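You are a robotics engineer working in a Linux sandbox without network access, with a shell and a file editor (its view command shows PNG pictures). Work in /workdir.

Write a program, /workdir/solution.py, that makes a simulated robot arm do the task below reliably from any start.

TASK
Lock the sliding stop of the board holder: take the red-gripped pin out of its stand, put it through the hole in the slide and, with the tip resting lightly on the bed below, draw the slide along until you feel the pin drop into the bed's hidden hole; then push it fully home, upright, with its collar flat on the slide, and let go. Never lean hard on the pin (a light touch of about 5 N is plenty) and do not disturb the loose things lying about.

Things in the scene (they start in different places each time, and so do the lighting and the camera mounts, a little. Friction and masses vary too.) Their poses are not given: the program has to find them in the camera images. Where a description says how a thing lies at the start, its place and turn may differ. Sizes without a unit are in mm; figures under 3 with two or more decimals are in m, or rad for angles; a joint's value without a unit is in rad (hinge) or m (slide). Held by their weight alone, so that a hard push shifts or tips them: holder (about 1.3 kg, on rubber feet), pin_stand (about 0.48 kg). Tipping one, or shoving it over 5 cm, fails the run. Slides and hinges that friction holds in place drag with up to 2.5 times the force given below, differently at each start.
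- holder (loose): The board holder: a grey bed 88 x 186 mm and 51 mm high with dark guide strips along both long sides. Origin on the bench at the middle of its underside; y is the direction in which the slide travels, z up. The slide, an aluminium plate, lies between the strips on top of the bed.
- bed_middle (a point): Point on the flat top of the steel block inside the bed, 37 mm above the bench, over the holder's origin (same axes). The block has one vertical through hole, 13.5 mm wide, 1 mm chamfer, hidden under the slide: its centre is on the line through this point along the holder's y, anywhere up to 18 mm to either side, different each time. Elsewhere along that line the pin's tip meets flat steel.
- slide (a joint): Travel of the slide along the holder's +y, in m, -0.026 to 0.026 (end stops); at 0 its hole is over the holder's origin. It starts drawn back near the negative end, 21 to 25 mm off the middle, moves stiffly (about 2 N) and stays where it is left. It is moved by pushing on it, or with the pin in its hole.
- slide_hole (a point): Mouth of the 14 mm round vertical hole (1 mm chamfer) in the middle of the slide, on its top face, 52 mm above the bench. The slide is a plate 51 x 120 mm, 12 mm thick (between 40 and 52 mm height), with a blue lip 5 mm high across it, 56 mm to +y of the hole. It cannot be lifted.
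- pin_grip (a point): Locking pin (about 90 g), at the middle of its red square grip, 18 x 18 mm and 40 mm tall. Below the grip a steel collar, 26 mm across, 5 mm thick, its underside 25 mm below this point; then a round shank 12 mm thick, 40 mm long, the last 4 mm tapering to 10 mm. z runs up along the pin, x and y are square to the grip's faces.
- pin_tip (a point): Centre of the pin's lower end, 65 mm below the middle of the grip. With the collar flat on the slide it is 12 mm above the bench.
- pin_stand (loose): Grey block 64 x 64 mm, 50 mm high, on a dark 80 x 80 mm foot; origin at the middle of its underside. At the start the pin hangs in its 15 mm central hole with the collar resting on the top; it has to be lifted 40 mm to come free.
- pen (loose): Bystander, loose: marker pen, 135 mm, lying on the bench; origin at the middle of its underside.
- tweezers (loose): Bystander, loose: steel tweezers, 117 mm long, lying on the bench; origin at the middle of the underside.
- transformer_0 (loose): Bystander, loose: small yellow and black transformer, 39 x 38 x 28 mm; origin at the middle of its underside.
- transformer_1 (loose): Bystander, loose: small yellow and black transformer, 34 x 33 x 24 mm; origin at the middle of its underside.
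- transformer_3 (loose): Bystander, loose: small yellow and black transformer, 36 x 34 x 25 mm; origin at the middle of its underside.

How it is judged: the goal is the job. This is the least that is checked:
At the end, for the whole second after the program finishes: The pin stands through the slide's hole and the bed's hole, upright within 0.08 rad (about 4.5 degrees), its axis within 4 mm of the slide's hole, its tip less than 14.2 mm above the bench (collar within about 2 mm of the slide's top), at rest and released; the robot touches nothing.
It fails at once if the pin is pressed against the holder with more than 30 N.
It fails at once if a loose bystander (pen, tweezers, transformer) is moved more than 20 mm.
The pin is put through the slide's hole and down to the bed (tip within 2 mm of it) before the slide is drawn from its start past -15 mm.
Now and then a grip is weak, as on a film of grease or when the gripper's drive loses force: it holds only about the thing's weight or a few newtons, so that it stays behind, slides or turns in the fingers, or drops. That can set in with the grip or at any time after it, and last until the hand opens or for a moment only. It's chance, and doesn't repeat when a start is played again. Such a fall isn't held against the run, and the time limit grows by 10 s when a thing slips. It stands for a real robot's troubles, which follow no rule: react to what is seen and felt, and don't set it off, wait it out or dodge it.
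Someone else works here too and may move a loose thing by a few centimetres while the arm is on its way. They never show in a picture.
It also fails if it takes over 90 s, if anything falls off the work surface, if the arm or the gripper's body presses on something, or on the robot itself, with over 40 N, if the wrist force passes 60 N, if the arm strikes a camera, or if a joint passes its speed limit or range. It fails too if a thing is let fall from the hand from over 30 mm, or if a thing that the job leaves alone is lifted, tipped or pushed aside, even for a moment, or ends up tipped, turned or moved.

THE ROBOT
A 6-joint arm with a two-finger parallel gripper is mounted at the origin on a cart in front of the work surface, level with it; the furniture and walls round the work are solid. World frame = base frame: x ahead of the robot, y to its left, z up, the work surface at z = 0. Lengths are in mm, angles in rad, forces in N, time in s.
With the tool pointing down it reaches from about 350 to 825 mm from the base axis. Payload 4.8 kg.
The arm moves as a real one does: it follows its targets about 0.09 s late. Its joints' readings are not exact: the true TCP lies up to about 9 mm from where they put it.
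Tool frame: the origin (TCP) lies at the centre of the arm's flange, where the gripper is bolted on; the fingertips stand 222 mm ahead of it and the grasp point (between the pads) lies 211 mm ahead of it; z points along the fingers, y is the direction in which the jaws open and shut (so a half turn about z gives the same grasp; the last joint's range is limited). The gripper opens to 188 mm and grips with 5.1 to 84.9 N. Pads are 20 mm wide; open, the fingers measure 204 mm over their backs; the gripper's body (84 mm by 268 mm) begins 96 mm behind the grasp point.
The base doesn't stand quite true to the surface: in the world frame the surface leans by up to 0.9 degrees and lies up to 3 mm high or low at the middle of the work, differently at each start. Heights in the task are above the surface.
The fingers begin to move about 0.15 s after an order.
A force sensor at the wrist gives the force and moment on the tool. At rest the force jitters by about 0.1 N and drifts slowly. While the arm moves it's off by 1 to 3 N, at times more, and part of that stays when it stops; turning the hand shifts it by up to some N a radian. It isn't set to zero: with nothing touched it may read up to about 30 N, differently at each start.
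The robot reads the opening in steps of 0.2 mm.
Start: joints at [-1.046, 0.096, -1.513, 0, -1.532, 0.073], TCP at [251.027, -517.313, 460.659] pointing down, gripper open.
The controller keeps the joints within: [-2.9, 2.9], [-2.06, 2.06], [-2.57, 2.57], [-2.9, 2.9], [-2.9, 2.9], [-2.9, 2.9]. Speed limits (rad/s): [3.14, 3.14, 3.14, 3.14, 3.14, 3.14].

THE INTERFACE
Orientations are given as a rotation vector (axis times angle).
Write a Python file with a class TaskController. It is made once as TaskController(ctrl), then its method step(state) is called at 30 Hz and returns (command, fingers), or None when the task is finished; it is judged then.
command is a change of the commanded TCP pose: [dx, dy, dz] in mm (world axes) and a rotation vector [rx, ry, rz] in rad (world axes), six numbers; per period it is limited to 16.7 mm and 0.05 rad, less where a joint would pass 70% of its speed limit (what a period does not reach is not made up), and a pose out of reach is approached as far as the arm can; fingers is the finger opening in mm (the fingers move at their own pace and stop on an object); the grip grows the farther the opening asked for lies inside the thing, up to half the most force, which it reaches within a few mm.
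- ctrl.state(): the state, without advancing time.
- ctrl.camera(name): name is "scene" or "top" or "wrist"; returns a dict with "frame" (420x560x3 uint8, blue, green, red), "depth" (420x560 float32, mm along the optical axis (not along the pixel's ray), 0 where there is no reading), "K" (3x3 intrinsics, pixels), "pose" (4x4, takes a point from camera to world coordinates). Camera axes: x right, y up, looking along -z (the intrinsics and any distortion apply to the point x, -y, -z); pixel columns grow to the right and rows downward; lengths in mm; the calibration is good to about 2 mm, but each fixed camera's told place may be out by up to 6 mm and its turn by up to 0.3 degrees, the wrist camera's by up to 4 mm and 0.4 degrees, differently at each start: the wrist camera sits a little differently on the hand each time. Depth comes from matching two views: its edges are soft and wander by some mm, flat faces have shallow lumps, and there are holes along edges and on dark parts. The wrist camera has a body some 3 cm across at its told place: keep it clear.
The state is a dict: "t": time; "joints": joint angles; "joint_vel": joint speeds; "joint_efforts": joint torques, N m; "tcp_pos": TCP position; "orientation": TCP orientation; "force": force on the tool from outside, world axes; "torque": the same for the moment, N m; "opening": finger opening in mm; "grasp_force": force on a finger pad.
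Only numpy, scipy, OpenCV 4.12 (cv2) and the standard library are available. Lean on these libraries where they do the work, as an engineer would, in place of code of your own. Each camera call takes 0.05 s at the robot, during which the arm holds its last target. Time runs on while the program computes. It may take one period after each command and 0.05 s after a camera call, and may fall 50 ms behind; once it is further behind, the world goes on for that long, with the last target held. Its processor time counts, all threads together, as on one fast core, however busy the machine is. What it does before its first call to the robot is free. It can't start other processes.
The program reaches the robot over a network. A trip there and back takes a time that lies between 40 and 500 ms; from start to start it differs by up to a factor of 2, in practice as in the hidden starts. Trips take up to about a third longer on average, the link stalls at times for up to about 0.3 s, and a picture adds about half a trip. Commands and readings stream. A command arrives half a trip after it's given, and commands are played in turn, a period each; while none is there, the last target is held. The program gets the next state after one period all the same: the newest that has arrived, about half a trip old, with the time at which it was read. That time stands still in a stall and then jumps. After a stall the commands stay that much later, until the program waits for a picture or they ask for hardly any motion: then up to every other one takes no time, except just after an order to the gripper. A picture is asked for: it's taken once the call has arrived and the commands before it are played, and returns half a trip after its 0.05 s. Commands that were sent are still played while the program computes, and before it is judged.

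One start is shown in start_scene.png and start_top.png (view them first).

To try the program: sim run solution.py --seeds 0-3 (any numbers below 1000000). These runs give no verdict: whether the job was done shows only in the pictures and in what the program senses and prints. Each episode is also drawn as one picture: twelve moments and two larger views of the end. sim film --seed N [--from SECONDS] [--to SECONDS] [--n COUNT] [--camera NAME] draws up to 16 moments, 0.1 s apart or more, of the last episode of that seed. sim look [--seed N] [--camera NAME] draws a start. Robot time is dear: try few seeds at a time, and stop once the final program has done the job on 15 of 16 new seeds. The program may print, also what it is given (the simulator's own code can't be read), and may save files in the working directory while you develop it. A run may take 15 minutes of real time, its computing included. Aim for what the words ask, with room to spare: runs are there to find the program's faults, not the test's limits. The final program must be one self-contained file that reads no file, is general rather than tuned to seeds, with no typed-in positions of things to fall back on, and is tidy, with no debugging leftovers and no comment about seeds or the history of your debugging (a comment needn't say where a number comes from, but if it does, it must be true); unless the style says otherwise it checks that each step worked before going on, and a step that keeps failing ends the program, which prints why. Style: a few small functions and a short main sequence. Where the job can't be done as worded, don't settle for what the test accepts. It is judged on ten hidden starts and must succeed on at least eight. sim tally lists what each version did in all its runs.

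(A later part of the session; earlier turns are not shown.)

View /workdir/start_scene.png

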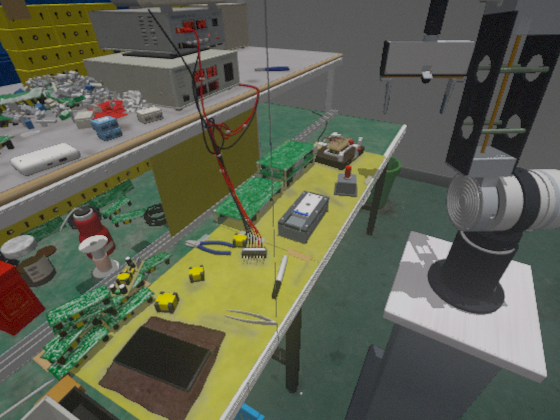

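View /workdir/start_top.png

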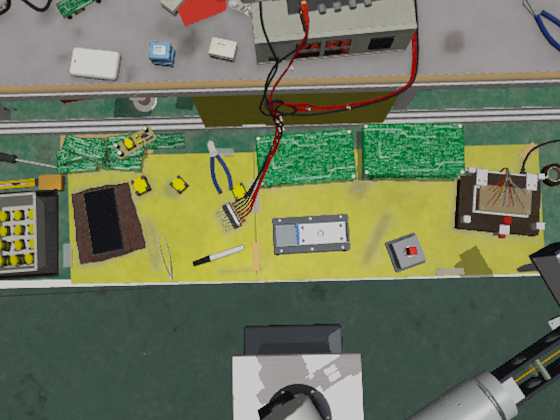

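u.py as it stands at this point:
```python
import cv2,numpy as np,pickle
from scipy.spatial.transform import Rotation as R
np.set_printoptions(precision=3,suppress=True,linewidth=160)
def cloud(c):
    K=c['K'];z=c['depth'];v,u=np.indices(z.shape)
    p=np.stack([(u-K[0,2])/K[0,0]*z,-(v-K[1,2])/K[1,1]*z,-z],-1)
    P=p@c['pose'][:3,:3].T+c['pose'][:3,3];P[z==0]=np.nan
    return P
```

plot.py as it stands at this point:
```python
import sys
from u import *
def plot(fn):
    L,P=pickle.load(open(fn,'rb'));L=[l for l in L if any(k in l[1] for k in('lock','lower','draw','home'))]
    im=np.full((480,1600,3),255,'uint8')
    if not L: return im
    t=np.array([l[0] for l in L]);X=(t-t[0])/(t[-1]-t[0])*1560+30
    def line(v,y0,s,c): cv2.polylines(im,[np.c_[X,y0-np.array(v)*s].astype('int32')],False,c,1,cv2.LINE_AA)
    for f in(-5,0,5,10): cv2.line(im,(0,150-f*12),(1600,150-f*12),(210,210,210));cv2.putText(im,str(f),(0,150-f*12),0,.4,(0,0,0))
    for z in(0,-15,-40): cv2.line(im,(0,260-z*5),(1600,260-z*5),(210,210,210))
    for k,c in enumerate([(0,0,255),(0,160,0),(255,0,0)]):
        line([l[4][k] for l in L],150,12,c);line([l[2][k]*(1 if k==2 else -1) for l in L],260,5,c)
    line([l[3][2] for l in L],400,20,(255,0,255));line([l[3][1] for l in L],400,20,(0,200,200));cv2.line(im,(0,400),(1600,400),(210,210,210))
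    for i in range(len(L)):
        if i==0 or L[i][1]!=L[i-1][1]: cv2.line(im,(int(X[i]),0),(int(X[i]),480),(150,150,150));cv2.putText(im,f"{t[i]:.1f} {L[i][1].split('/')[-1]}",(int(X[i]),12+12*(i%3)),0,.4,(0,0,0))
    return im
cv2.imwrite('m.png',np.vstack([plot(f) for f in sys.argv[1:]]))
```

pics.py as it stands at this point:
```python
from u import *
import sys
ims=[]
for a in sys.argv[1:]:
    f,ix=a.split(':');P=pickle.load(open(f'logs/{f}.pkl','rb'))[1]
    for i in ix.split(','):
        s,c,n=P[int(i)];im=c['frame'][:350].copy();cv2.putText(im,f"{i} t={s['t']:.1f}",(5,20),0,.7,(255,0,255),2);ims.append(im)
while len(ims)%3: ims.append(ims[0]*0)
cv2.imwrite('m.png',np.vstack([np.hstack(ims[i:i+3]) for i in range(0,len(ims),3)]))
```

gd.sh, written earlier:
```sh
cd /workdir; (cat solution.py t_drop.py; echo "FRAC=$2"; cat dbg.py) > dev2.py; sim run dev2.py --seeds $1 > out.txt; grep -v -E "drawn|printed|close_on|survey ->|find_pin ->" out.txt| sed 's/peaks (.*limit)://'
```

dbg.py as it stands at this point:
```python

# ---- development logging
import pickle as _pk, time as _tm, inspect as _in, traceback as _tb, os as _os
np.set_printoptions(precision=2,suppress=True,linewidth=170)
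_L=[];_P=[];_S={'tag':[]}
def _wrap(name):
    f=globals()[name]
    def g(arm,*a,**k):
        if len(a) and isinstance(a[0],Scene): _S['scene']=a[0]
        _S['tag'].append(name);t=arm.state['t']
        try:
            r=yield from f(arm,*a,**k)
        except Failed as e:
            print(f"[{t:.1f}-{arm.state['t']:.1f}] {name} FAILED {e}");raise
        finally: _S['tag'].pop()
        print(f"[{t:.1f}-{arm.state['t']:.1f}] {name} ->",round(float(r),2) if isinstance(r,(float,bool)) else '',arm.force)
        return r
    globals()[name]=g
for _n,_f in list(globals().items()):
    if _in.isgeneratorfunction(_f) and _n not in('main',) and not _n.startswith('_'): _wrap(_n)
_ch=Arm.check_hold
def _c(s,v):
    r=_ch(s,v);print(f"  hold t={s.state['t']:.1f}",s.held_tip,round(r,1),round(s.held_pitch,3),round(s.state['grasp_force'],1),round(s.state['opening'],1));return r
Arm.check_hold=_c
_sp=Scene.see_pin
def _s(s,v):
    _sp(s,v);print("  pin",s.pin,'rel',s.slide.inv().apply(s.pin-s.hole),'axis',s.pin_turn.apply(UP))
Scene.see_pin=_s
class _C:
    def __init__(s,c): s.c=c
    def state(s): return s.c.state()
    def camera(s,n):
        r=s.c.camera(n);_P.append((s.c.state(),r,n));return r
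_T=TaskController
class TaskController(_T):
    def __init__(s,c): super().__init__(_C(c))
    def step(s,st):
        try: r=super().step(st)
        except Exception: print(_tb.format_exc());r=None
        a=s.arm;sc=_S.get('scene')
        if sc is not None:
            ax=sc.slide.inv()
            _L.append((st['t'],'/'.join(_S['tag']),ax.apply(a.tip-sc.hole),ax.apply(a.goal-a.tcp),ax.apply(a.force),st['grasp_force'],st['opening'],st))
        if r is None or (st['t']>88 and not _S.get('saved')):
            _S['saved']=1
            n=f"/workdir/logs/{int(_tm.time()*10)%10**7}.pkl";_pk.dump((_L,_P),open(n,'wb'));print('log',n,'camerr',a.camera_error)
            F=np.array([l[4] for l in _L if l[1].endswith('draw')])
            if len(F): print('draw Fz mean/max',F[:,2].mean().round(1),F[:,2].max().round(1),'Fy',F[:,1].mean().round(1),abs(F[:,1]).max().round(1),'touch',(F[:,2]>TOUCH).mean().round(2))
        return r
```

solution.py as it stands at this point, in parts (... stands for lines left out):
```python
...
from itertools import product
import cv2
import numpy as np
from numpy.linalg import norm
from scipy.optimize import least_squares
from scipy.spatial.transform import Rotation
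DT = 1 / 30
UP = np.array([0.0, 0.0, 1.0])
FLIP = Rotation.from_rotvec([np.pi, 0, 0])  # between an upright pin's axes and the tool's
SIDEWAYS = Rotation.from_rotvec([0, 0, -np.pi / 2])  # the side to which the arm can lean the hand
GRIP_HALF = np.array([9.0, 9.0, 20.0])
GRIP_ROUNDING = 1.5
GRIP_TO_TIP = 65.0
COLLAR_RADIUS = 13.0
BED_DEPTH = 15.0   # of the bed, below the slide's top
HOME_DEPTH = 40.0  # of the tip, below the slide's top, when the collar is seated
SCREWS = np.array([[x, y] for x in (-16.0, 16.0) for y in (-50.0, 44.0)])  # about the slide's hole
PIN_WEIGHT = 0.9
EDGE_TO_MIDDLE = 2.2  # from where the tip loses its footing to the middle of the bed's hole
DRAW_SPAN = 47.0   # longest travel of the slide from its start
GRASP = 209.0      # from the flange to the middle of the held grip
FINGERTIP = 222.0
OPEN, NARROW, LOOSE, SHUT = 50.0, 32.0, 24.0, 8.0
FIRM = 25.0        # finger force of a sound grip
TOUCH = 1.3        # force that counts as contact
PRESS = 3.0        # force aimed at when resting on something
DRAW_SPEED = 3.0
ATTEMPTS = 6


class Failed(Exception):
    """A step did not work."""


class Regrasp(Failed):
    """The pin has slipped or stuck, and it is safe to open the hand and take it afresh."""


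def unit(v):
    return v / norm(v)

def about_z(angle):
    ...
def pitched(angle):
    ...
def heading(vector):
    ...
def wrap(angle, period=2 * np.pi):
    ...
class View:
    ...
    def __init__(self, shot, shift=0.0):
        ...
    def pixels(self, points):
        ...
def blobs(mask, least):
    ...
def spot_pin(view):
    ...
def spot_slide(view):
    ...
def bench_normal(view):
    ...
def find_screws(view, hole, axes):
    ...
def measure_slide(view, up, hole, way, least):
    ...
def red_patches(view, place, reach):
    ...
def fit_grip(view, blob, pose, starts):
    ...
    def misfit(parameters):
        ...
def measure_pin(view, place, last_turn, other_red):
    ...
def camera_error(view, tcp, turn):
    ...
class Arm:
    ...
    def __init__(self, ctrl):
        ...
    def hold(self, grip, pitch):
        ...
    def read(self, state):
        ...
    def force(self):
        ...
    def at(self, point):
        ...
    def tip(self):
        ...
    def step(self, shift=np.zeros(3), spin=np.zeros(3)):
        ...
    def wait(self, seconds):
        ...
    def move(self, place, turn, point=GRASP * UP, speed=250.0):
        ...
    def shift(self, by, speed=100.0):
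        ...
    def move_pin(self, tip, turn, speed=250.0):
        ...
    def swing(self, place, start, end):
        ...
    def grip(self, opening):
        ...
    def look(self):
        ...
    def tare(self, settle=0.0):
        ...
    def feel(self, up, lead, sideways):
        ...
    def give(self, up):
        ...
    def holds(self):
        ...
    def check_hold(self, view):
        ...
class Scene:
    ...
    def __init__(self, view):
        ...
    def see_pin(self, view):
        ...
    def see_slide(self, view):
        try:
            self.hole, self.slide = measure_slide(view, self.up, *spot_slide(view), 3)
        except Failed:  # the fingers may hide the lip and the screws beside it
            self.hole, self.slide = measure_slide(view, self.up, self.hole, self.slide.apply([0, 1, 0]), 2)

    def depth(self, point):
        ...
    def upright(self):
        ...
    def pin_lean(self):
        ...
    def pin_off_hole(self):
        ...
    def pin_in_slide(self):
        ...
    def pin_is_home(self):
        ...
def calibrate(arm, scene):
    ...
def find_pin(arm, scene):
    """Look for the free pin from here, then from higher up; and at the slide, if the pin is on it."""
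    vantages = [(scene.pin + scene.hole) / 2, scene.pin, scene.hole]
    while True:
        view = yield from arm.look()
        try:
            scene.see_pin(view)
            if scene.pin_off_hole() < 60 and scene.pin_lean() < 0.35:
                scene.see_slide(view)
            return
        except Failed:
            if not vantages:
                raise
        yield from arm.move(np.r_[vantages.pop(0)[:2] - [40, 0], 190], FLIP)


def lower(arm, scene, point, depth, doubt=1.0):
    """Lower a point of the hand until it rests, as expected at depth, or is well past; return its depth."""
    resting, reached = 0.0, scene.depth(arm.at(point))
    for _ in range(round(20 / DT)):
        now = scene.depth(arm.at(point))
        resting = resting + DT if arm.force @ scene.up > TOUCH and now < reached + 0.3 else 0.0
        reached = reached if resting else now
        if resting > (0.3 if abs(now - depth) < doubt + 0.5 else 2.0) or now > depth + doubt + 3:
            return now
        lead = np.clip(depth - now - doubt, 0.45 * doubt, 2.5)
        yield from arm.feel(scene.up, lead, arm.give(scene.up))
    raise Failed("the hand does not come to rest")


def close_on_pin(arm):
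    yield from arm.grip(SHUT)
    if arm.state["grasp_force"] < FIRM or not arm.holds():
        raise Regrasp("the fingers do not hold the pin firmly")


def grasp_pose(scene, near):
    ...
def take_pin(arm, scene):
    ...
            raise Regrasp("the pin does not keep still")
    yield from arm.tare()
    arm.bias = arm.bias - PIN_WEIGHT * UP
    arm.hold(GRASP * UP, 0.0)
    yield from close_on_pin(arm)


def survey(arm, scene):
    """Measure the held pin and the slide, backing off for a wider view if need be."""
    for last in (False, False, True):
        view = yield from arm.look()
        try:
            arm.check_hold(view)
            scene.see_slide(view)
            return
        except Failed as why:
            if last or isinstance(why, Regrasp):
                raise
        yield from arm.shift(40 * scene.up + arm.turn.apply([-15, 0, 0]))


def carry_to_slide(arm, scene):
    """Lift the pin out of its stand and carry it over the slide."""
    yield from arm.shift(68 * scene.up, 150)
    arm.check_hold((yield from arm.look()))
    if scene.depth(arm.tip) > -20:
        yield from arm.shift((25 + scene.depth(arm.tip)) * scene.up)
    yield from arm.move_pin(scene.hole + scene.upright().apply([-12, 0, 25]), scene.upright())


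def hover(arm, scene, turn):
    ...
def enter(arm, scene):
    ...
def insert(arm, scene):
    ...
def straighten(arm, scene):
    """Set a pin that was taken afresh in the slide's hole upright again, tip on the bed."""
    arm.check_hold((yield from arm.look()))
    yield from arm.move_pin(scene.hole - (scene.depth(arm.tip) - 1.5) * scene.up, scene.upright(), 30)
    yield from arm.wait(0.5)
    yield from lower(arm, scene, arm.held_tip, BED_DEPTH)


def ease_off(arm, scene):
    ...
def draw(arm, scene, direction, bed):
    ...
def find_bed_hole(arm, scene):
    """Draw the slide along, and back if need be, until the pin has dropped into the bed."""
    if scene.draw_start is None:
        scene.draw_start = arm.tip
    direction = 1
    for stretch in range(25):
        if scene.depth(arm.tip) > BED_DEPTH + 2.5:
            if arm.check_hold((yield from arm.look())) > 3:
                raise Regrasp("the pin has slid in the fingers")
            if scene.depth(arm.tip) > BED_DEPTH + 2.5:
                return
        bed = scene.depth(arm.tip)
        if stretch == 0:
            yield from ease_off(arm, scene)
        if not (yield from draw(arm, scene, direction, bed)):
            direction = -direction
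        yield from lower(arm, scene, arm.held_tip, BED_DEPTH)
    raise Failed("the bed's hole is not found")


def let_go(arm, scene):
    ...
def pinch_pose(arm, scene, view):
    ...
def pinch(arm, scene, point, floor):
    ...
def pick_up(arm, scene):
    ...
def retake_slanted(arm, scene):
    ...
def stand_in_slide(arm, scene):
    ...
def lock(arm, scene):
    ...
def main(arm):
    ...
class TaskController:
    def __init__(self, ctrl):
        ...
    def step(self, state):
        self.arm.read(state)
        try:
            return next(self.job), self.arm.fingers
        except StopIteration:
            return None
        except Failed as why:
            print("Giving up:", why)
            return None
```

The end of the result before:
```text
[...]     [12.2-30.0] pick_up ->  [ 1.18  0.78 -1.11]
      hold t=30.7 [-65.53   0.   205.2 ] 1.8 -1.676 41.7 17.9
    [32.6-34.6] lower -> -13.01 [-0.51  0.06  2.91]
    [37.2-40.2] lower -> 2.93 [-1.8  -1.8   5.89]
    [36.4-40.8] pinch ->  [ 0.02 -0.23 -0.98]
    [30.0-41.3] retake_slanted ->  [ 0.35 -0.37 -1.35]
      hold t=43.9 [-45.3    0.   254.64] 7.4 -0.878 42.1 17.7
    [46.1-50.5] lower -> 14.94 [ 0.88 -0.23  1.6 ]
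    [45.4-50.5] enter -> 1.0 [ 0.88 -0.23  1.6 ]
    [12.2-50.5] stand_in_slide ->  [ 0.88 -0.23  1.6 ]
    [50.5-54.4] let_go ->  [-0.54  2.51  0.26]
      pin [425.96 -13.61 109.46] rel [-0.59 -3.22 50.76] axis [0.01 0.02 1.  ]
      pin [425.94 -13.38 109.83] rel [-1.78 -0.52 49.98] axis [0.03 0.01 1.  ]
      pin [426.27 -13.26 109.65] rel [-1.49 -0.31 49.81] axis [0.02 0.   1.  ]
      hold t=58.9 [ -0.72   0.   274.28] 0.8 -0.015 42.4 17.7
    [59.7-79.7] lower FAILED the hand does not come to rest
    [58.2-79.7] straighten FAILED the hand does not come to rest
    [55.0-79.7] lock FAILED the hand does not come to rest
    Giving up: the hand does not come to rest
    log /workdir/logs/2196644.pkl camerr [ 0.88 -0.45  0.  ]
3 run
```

```bash
cd /workdir; python3 - <<'E'
from u import *
L,P=pickle.load(open('logs/2196644.pkl','rb'))
for l in L[::10]:
    if 56<l[0]<67: print(round(l[0],1),l[1],l[2],l[3],l[4],l[7]['joint_efforts'][1:3])
E
python3 plot.py logs/2196644.pkl logs/2196575.pkl logs/2193702.pkl
```

View /workdir/m.png

```text
56.6 lock/take_pin [-46.628   0.606  39.39 ] [ -0.24   -0.174 -25.425] [-1.038  2.013  0.925] [ 0.176 12.967]
57.0 lock/take_pin [-47.351   0.295   7.364] [ 0.022 -0.136 -2.978] [-1.624  2.867 -0.285] [-2.51  14.668]
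57.6 lock/take_pin [-46.72    0.202   4.536] [-0.219 -0.118 -0.219] [-1.344  2.598  0.53 ] [-2.62  13.909]
58.0 lock/take_pin/close_on_pin [ -1.403  -0.506 -14.789] [-0.224 -0.128 -0.23 ] [-0.053 -0.037  0.866] [-2.996 13.972]
58.3 lock/straighten [ -1.365  -0.492 -14.779] [-0.238 -0.135 -0.24 ] [-0.061 -0.086  0.978] [-3.351 13.944]
58.6 lock/straighten [ -1.362  -0.483 -14.777] [-0.238 -0.137 -0.242] [-0.022 -0.194  1.075] [-3.716 13.918]
59.2 lock/straighten [ -1.928  -0.691 -15.126] [-1.71   0.429  1.544] [-0.063  0.419  5.363] [-20.618  11.355]
59.5 lock/straighten [ -0.447  -0.688 -14.37 ] [-0.162  0.386  0.801] [-0.126  0.123 -0.061] [-21.065  14.513]
59.8 lock/straighten/lower [ -0.133  -0.016 -13.758] [ 0.01  -0.109 -0.45 ] [-0.08  -0.031  0.004] [-21.057  15.787]
60.2 lock/straighten/lower [  0.407   0.252 -13.746] [-0.169 -0.249 -0.45 ] [-0.14  -0.178 -0.09 ] [-18.906  14.727]
60.5 lock/straighten/lower [  0.393   0.237 -13.748] [-0.165 -0.244 -0.45 ] [-0.062 -0.035 -0.091] [-17.441  14.384]
60.9 lock/straighten/lower [  0.385   0.237 -13.763] [-0.164 -0.241 -0.45 ] [-0.063 -0.107 -0.072] [-16.02   14.051]
61.2 lock/straighten/lower [  0.394   0.241 -13.749] [-0.163 -0.245 -0.45 ] [-0.114 -0.081 -0.151] [-14.544  13.736]
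61.5 lock/straighten/lower [  0.473   0.265 -13.749] [-0.193 -0.251 -0.45 ] [-0.03  -0.183 -0.126] [-13.23   13.434]
61.8 lock/straighten/lower [  0.454   0.251 -13.742] [-0.185 -0.246 -0.45 ] [-0.004 -0.125 -0.117] [-13.184  13.402]
62.2 lock/straighten/lower [  0.432   0.261 -13.764] [-0.176 -0.253 -0.45 ] [-0.088 -0.116 -0.042] [-13.175  13.395]
62.5 lock/straighten/lower [  0.431   0.257 -13.76 ] [-0.176 -0.249 -0.45 ] [ 0.019 -0.129 -0.131] [-13.226  13.445]
62.9 lock/straighten/lower [  0.444   0.269 -13.752] [-0.179 -0.257 -0.45 ] [-0.056 -0.067 -0.163] [-13.206  13.42 ]
63.2 lock/straighten/lower [  0.442   0.262 -13.759] [-0.18  -0.254 -0.45 ] [-0.008 -0.165 -0.203] [-13.188  13.443]
63.5 lock/straighten/lower [  0.449   0.263 -13.748] [-0.183 -0.253 -0.45 ] [-0.136 -0.111 -0.226] [-13.222  13.438]
63.8 lock/straighten/lower [  0.447   0.265 -13.753] [-0.184 -0.252 -0.45 ] [-0.104 -0.201 -0.139] [-13.242  13.44 ]
64.2 lock/straighten/lower [  0.447   0.258 -13.752] [-0.184 -0.249 -0.45 ] [-0.014 -0.202 -0.007] [-13.212  13.425]
64.5 lock/straighten/lower [  0.436   0.261 -13.759] [-0.178 -0.252 -0.45 ] [-0.075 -0.178 -0.131] [-13.177  13.424]
64.8 lock/straighten/lower [  0.459   0.266 -13.737] [-0.185 -0.252 -0.45 ] [-0.051 -0.193 -0.113] [-13.178  13.419]
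65.2 lock/straighten/lower [  0.443   0.269 -13.753] [-0.18 -0.26 -0.45] [-0.079 -0.195 -0.056] [-13.245  13.458]
65.5 lock/straighten/lower [  0.446   0.264 -13.753] [-0.18  -0.253 -0.45 ] [-0.076 -0.135 -0.031] [-13.189  13.421]
65.8 lock/straighten/lower [  0.446   0.255 -13.758] [-0.185 -0.249 -0.45 ] [-0.067 -0.105 -0.011] [-13.197  13.377]
66.2 lock/straighten/lower [  0.447   0.257 -13.762] [-0.186 -0.25  -0.45 ] [-0.09  -0.103 -0.108] [-13.202  13.426]
66.5 lock/straighten/lower [  0.451   0.256 -13.751] [-0.185 -0.249 -0.45 ] [-0.007 -0.16  -0.069] [-13.207  13.416]
66.8 lock/straighten/lower [  0.446   0.255 -13.751] [-0.184 -0.244 -0.45 ] [-0.124 -0.175 -0.14 ] [-13.151  13.4  ]
```

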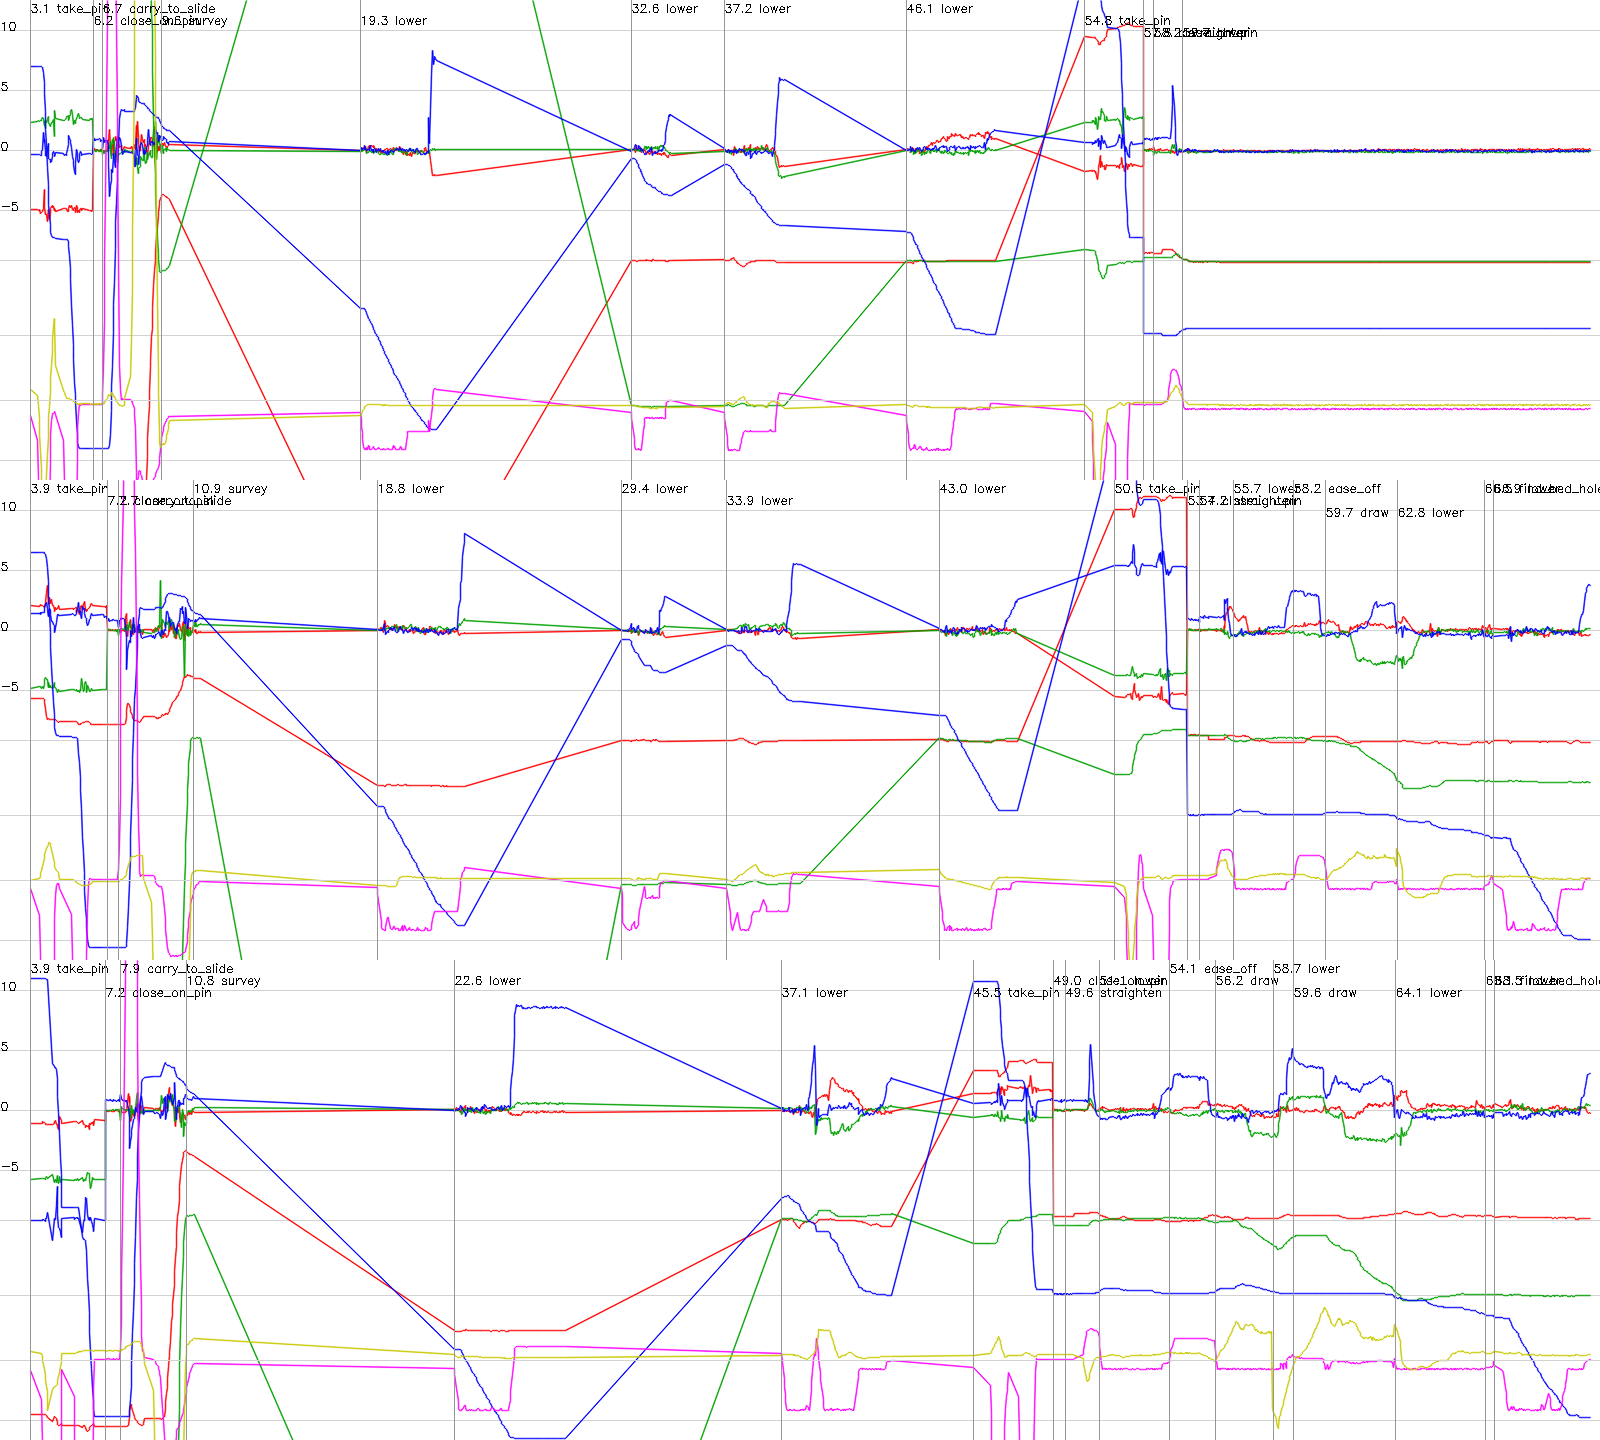

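```bash
cd /workdir; python3 - <<'E'
s=open('solution.py').read()
def rep(a,b):
    global s
    assert a in s,a
    s=s.replace(a,b)
def sub(a,b,new):
    global s
    i=s.index(a);j=s.index(b,i);s=s[:i]+new+s[j:]
sub("    resting, reached = 0.0","def close_on_pin",'''    reached, still, resting = scene.depth(arm.at(point)), 0.0, 0.0
    for _ in range(round(20 / DT)):
        now = scene.depth(arm.at(point))
        if now > reached + 0.3:
            reached, still, resting = now, 0.0, 0.0
        still += DT
        resting = resting + DT if arm.force @ scene.up > TOUCH else 0.0
        if resting > (0.3 if abs(now - depth) < doubt + 0.5 else 2.0) or now > depth + doubt + 3:
            return now
        creep = 0.45 * doubt + 0.6 * max(0, still - 0.8)  # grows until sticking joints break free
        yield from arm.feel(scene.up, min(max(depth - now - doubt, creep), 2.5), arm.give(scene.up))
    raise Failed("the hand does not come to rest")


''')
rep("class Regrasp(Failed):","class Regrasp(Exception):")
rep('''    """A step did not work."""''','''    """A step did not work; unless it is tried again, this ends the program."""''')
rep('''        except Failed as why:
            if last or isinstance(why, Regrasp):
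                raise''','''        except Failed:
            if last:
                raise''')
rep("def survey(",'''def look_at_hold(arm):
    """Measure the pin in the hand, with a second look if need be; return how far it has slipped."""
    try:
        return arm.check_hold((yield from arm.look()))
    except Failed:
        return arm.check_hold((yield from arm.look()))


def survey(''')
rep("    arm.check_hold((yield from arm.look()))\n    if scene","    yield from look_at_hold(arm)\n    if scene")
rep("    arm.check_hold((yield from arm.look()))\n    yield from arm.move_pin","    yield from look_at_hold(arm)\n    yield from arm.move_pin")
rep("if arm.check_hold((yield from arm.look())) > 3:","if (yield from look_at_hold(arm)) > 3:")
open('solution.py','w').write(s)
E
sed -i 's/except Failed as e:/except (Failed,Regrasp) as e:/' dbg.py
sed -i 's/close_on|/close_on|look_at_hold ->|/' gd.sh; bash gd.sh 21,23,24,25 0.55 | grep -v -E "take_pin|calibrate|FAILED the pin is not in|lock ->|pinch ->|enter ->|straighten ->|ease_off|find_bed"
```

```text
seed 21: ran (18.07 s, 0.57 s of it while the program computed)
   {'wrist_N': 4.52, 'joint_speed': 0.3}
      pin [ 464.65 -208.47   83.4 ] rel [  80.94 -191.37   26.81] axis [0.02 0.03 1.  ]
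      pin [ 465.02 -208.33   83.46] rel [  81.26 -191.15   26.87] axis [0.01 0.01 1.  ]
      pin [ 465.23 -208.1    83.61] rel [  81.41 -190.88   27.02] axis [0.02 0.01 1.  ]
      hold t=7.9 [  0.39   0.   274.23] 0.4 0.007 42.4 17.7
    TEST DROP
    [6.6-9.4] carry_to_slide ->  [ 0.37 -0.22  0.73]
    Taking the pin afresh: the pin is not in the hand
    [10.1-11.4] let_go ->  [-0.17  0.3   1.4 ]
    [11.4-16.7] find_pin FAILED the pin is not seen
    Giving up: the pin is not seen
    log /workdir/logs/2197623.pkl camerr [ 1.09 -0.58  0.  ]
seed 23: ran (25.46 s, 0.82 s of it while the program computed)
   {'wrist_N': 4.45, 'joint_speed': 0.39}; upsets: ['holder was moved 27 mm at 1.9 s']
      pin [ 511.45 -165.36   85.36] rel [ 112.64 -118.93   29.24] axis [-0.  0.  1.]
      pin [ 511.52 -165.01   85.73] rel [ 112.63 -118.58   29.62] axis [-0.    0.02  1.  ]
      pin [ 511.96 -164.81   85.93] rel [ 113.01 -118.28   29.82] axis [-0.    0.02  1.  ]
    Taking the pin afresh: the pin is not in the hand
    [8.6-10.0] let_go ->  [-0.44  0.64  0.43]
      pin [ 510.22 -166.11   85.29] rel [ 111.62 -119.95   29.18] axis [ 0.03 -0.    1.  ]
      pin [ 510.8  -166.17   85.63] rel [ 112.2  -119.87   29.52] axis [0.01 0.01 1.  ]
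      pin [ 511.12 -165.99   85.93] rel [ 112.47 -119.62   29.82] axis [-0.02  0.02  1.  ]
      hold t=15.7 [  1.51   0.   273.57] 1.6 0.02 42.4 17.7
    TEST DROP
    [14.3-17.1] carry_to_slide ->  [-1.51  0.48  0.92]
    Taking the pin afresh: the pin is not in the hand
    [17.7-19.0] let_go ->  [-1.53  1.23  0.84]
    [19.0-24.1] find_pin FAILED the pin is not seen
    Giving up: the pin is not seen
    log /workdir/logs/2197841.pkl camerr [-1.9  -0.27  0.  ]
seed 24: ran (88.15 s, 1.47 s of it while the program computed)
   {'wrist_N': 7.62, 'joint_speed': 0.65}; upsets: ['holder was moved 35 mm at 1.4 s']
      pin [495.28 -50.87  77.52] rel [113.67 169.76  26.04] axis [ 0.01 -0.    1.  ]
      pin [495.23 -50.7   77.58] rel [113.62 169.93  26.1 ] axis [ 0.02 -0.    1.  ]
      pin [495.21 -50.68  77.53] rel [113.6  169.95  26.05] axis [-0.02 -0.01  1.  ]
      hold t=8.6 [  0.07   0.   273.89] 0.1 -0.005 42.4 17.7
    TEST DROP
    [7.2-10.1] carry_to_slide ->  [0.1  0.52 0.82]
    Taking the pin afresh: the pin is not in the hand
    [10.8-12.1] let_go ->  [-0.26  0.05  0.86]
      pin [ 339.19 -165.2    59.48] rel [-43.05  56.3    7.99] axis [-1.    0.06  0.05]
      pin [ 338.56 -165.88   59.77] rel [-43.69  55.62   8.29] axis [-1.   -0.01  0.05]
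      pin [ 340.65 -167.12   59.66] rel [-41.61  54.37   8.18] axis [-1.    0.06  0.06]
    [19.5-28.5] lower -> -0.74 [-0.39  0.78  7.63]
    [12.7-31.7] pick_up ->  [-3.08  0.44 -1.56]
      hold t=32.3 [-72.89   0.   218.01] 8.2 -1.514 41.7 17.9
    [34.4-36.4] lower -> -12.56 [-0.1   0.27  3.32]
    [38.8-40.9] lower -> -0.23 [-0.38 -0.9   4.58]
    [31.7-42.0] retake_slanted ->  [-0.8   0.32 -1.28]
      hold t=44.5 [-46.52   0.   257.98] 4.7 -0.867 42.4 17.7
    [46.7-49.9] lower -> 14.2 [-0.07  0.2   2.75]
    [12.7-49.9] stand_in_slide ->  [-0.07  0.2   2.75]
    [49.9-53.6] let_go ->  [-0.59 -3.25  2.97]
      pin [ 374.63 -268.13  100.95] rel [-1.19 -0.63 50.29] axis [0.03 0.01 1.  ]
      pin [ 374.7  -268.09  100.93] rel [ 0.12 -0.45 49.94] axis [ 0.01 -0.02  1.  ]
      pin [ 374.84 -268.05  100.95] rel [ 0.26 -0.41 49.96] axis [-0.01 -0.01  1.  ]
      hold t=58.2 [ -0.49   0.   273.9 ] 0.5 -0.01 42.4 17.9
    [59.0-61.3] lower -> 15.04 [0.   0.23 3.56]
    [62.7-65.2] draw -> 1.0 [-0.37 -3.26  0.25]
    [65.2-65.9] lower -> 15.1 [ 0.15 -0.13  5.1 ]
    [65.9-77.5] draw -> 1.0 [ 0.49 -3.16  0.18]
    [77.5-80.4] lower -> 19.04 [-0.07 -0.13  0.06]
      hold t=81.0 [ -0.17   0.   273.86] 0.3 -0.004 42.4 17.9
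    [81.0-84.7] lower -> 40.11 [-0.16 -0.09  2.69]
    [84.7-86.0] let_go ->  [-0.41  0.31  1.62]
      pin [ 373.81 -231.47   76.26] rel [-1.37 35.81 24.78] axis [ 0. -0.  1.]
    The pin is home.
    log /workdir/logs/2198456.pkl camerr [ 2.7  -3.77  0.  ]
    draw Fz mean/max 2.2 5.1 Fy -2.3 3.8 touch 0.79
seed 25: ran (17.32 s, 0.44 s of it while the program computed)
   {'wrist_N': 7.58, 'joint_speed': 0.31}
      pin [ 454.59 -279.07   81.79] rel [  23.96 -161.76   39.3 ] axis [0.04 0.02 1.  ]
      pin [ 454.37 -279.22   81.79] rel [  23.74 -161.92   39.3 ] axis [0.02 0.01 1.  ]
      pin [ 454.66 -279.31   81.65] rel [  24.04 -161.99   39.16] axis [0.01 0.01 1.  ]
      hold t=7.7 [ -0.13   0.   274.15] 0.2 -0.006 42.4 17.7
    TEST DROP
    [6.3-8.9] carry_to_slide ->  [0.3  0.26 1.1 ]
    Taking the pin afresh: the pin is not in the hand
    [9.7-11.1] let_go ->  [-0.24 -0.38  0.71]
    [11.1-16.0] find_pin FAILED the pin is not seen
    Giving up: the pin is not seen
    log /workdir/logs/2197654.pkl camerr [-1.88 -3.1   0.  ]
4 run
```

```bash
cd /workdir; python3 pics.py 2197623:-4,-3,-1 2197841:-4,-3,-1 2197654:-4,-3,-1
```

View /workdir/m.png

```bash
cd /workdir; for s in 21 23 25; do sim film --seed $s --from $([ $s = 23 ] && echo 16.2 || echo 8.3) --to $([ $s = 23 ] && echo 19 || echo 11) --n 8 --camera scene; done
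```

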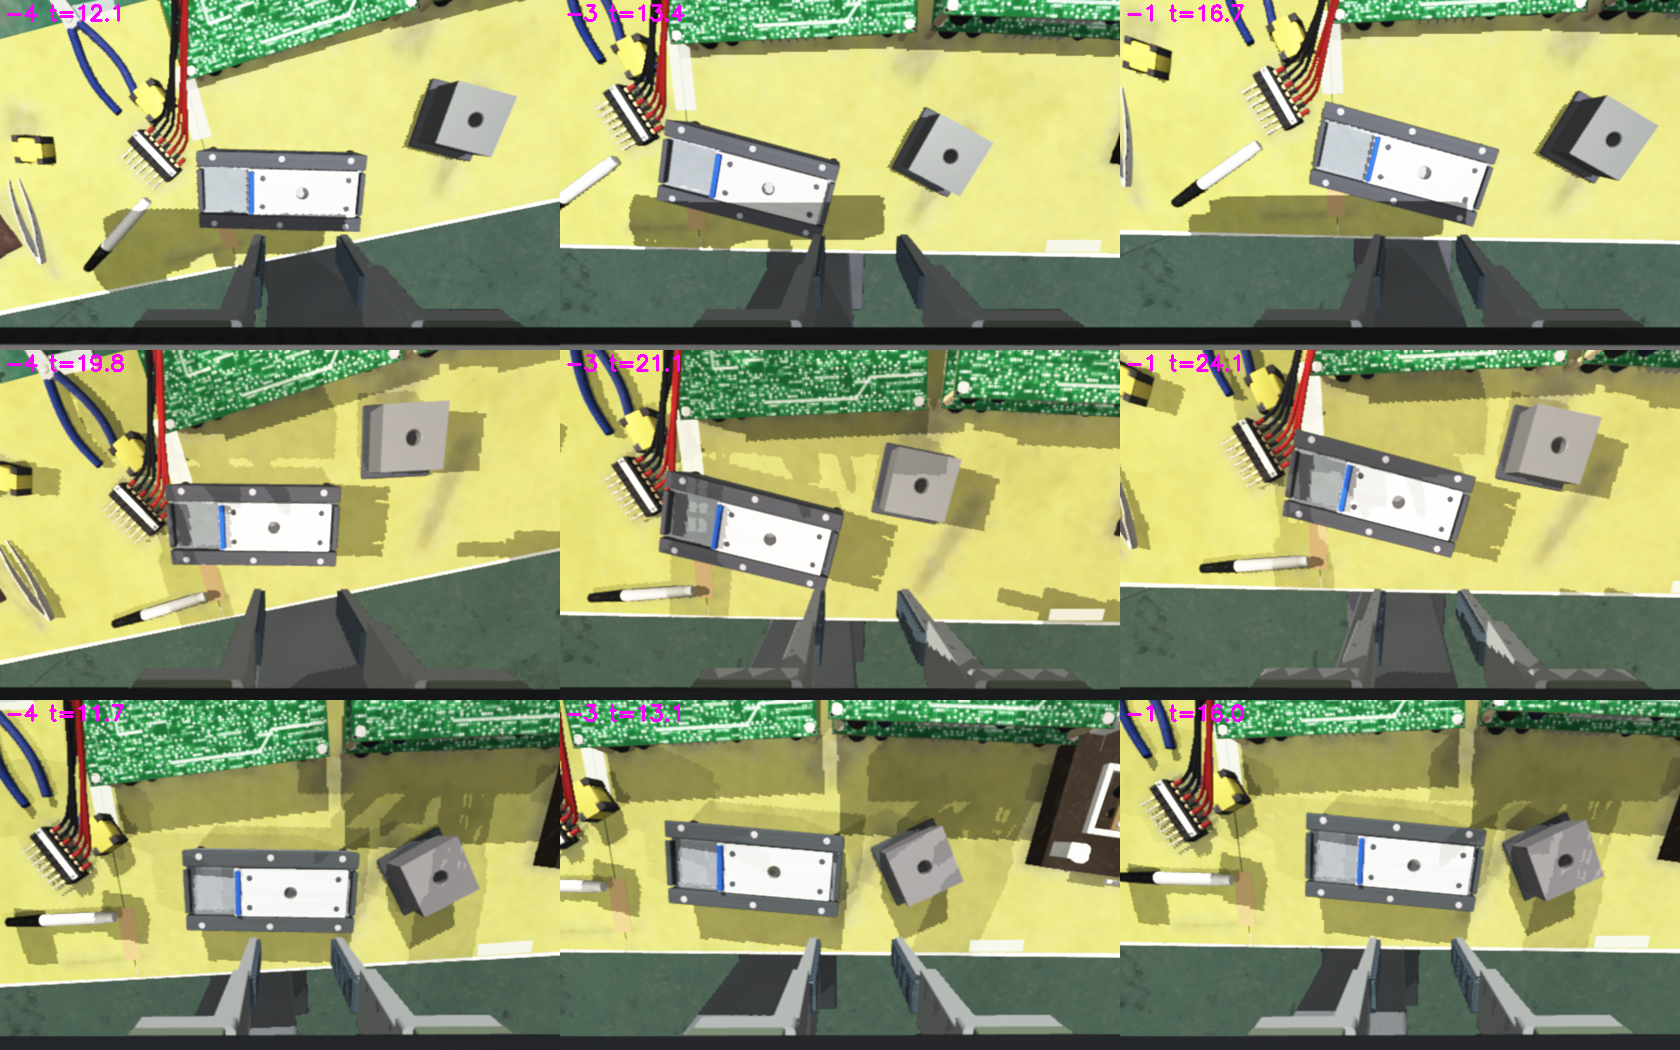

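```text
picture: /workdir/pics/part_3_21.png
picture: /workdir/pics/part_4_23.png
picture: /workdir/pics/part_5_25.png
```

View /workdir/pics/part_3_21.png

View /workdir/pics/part_5_25.png

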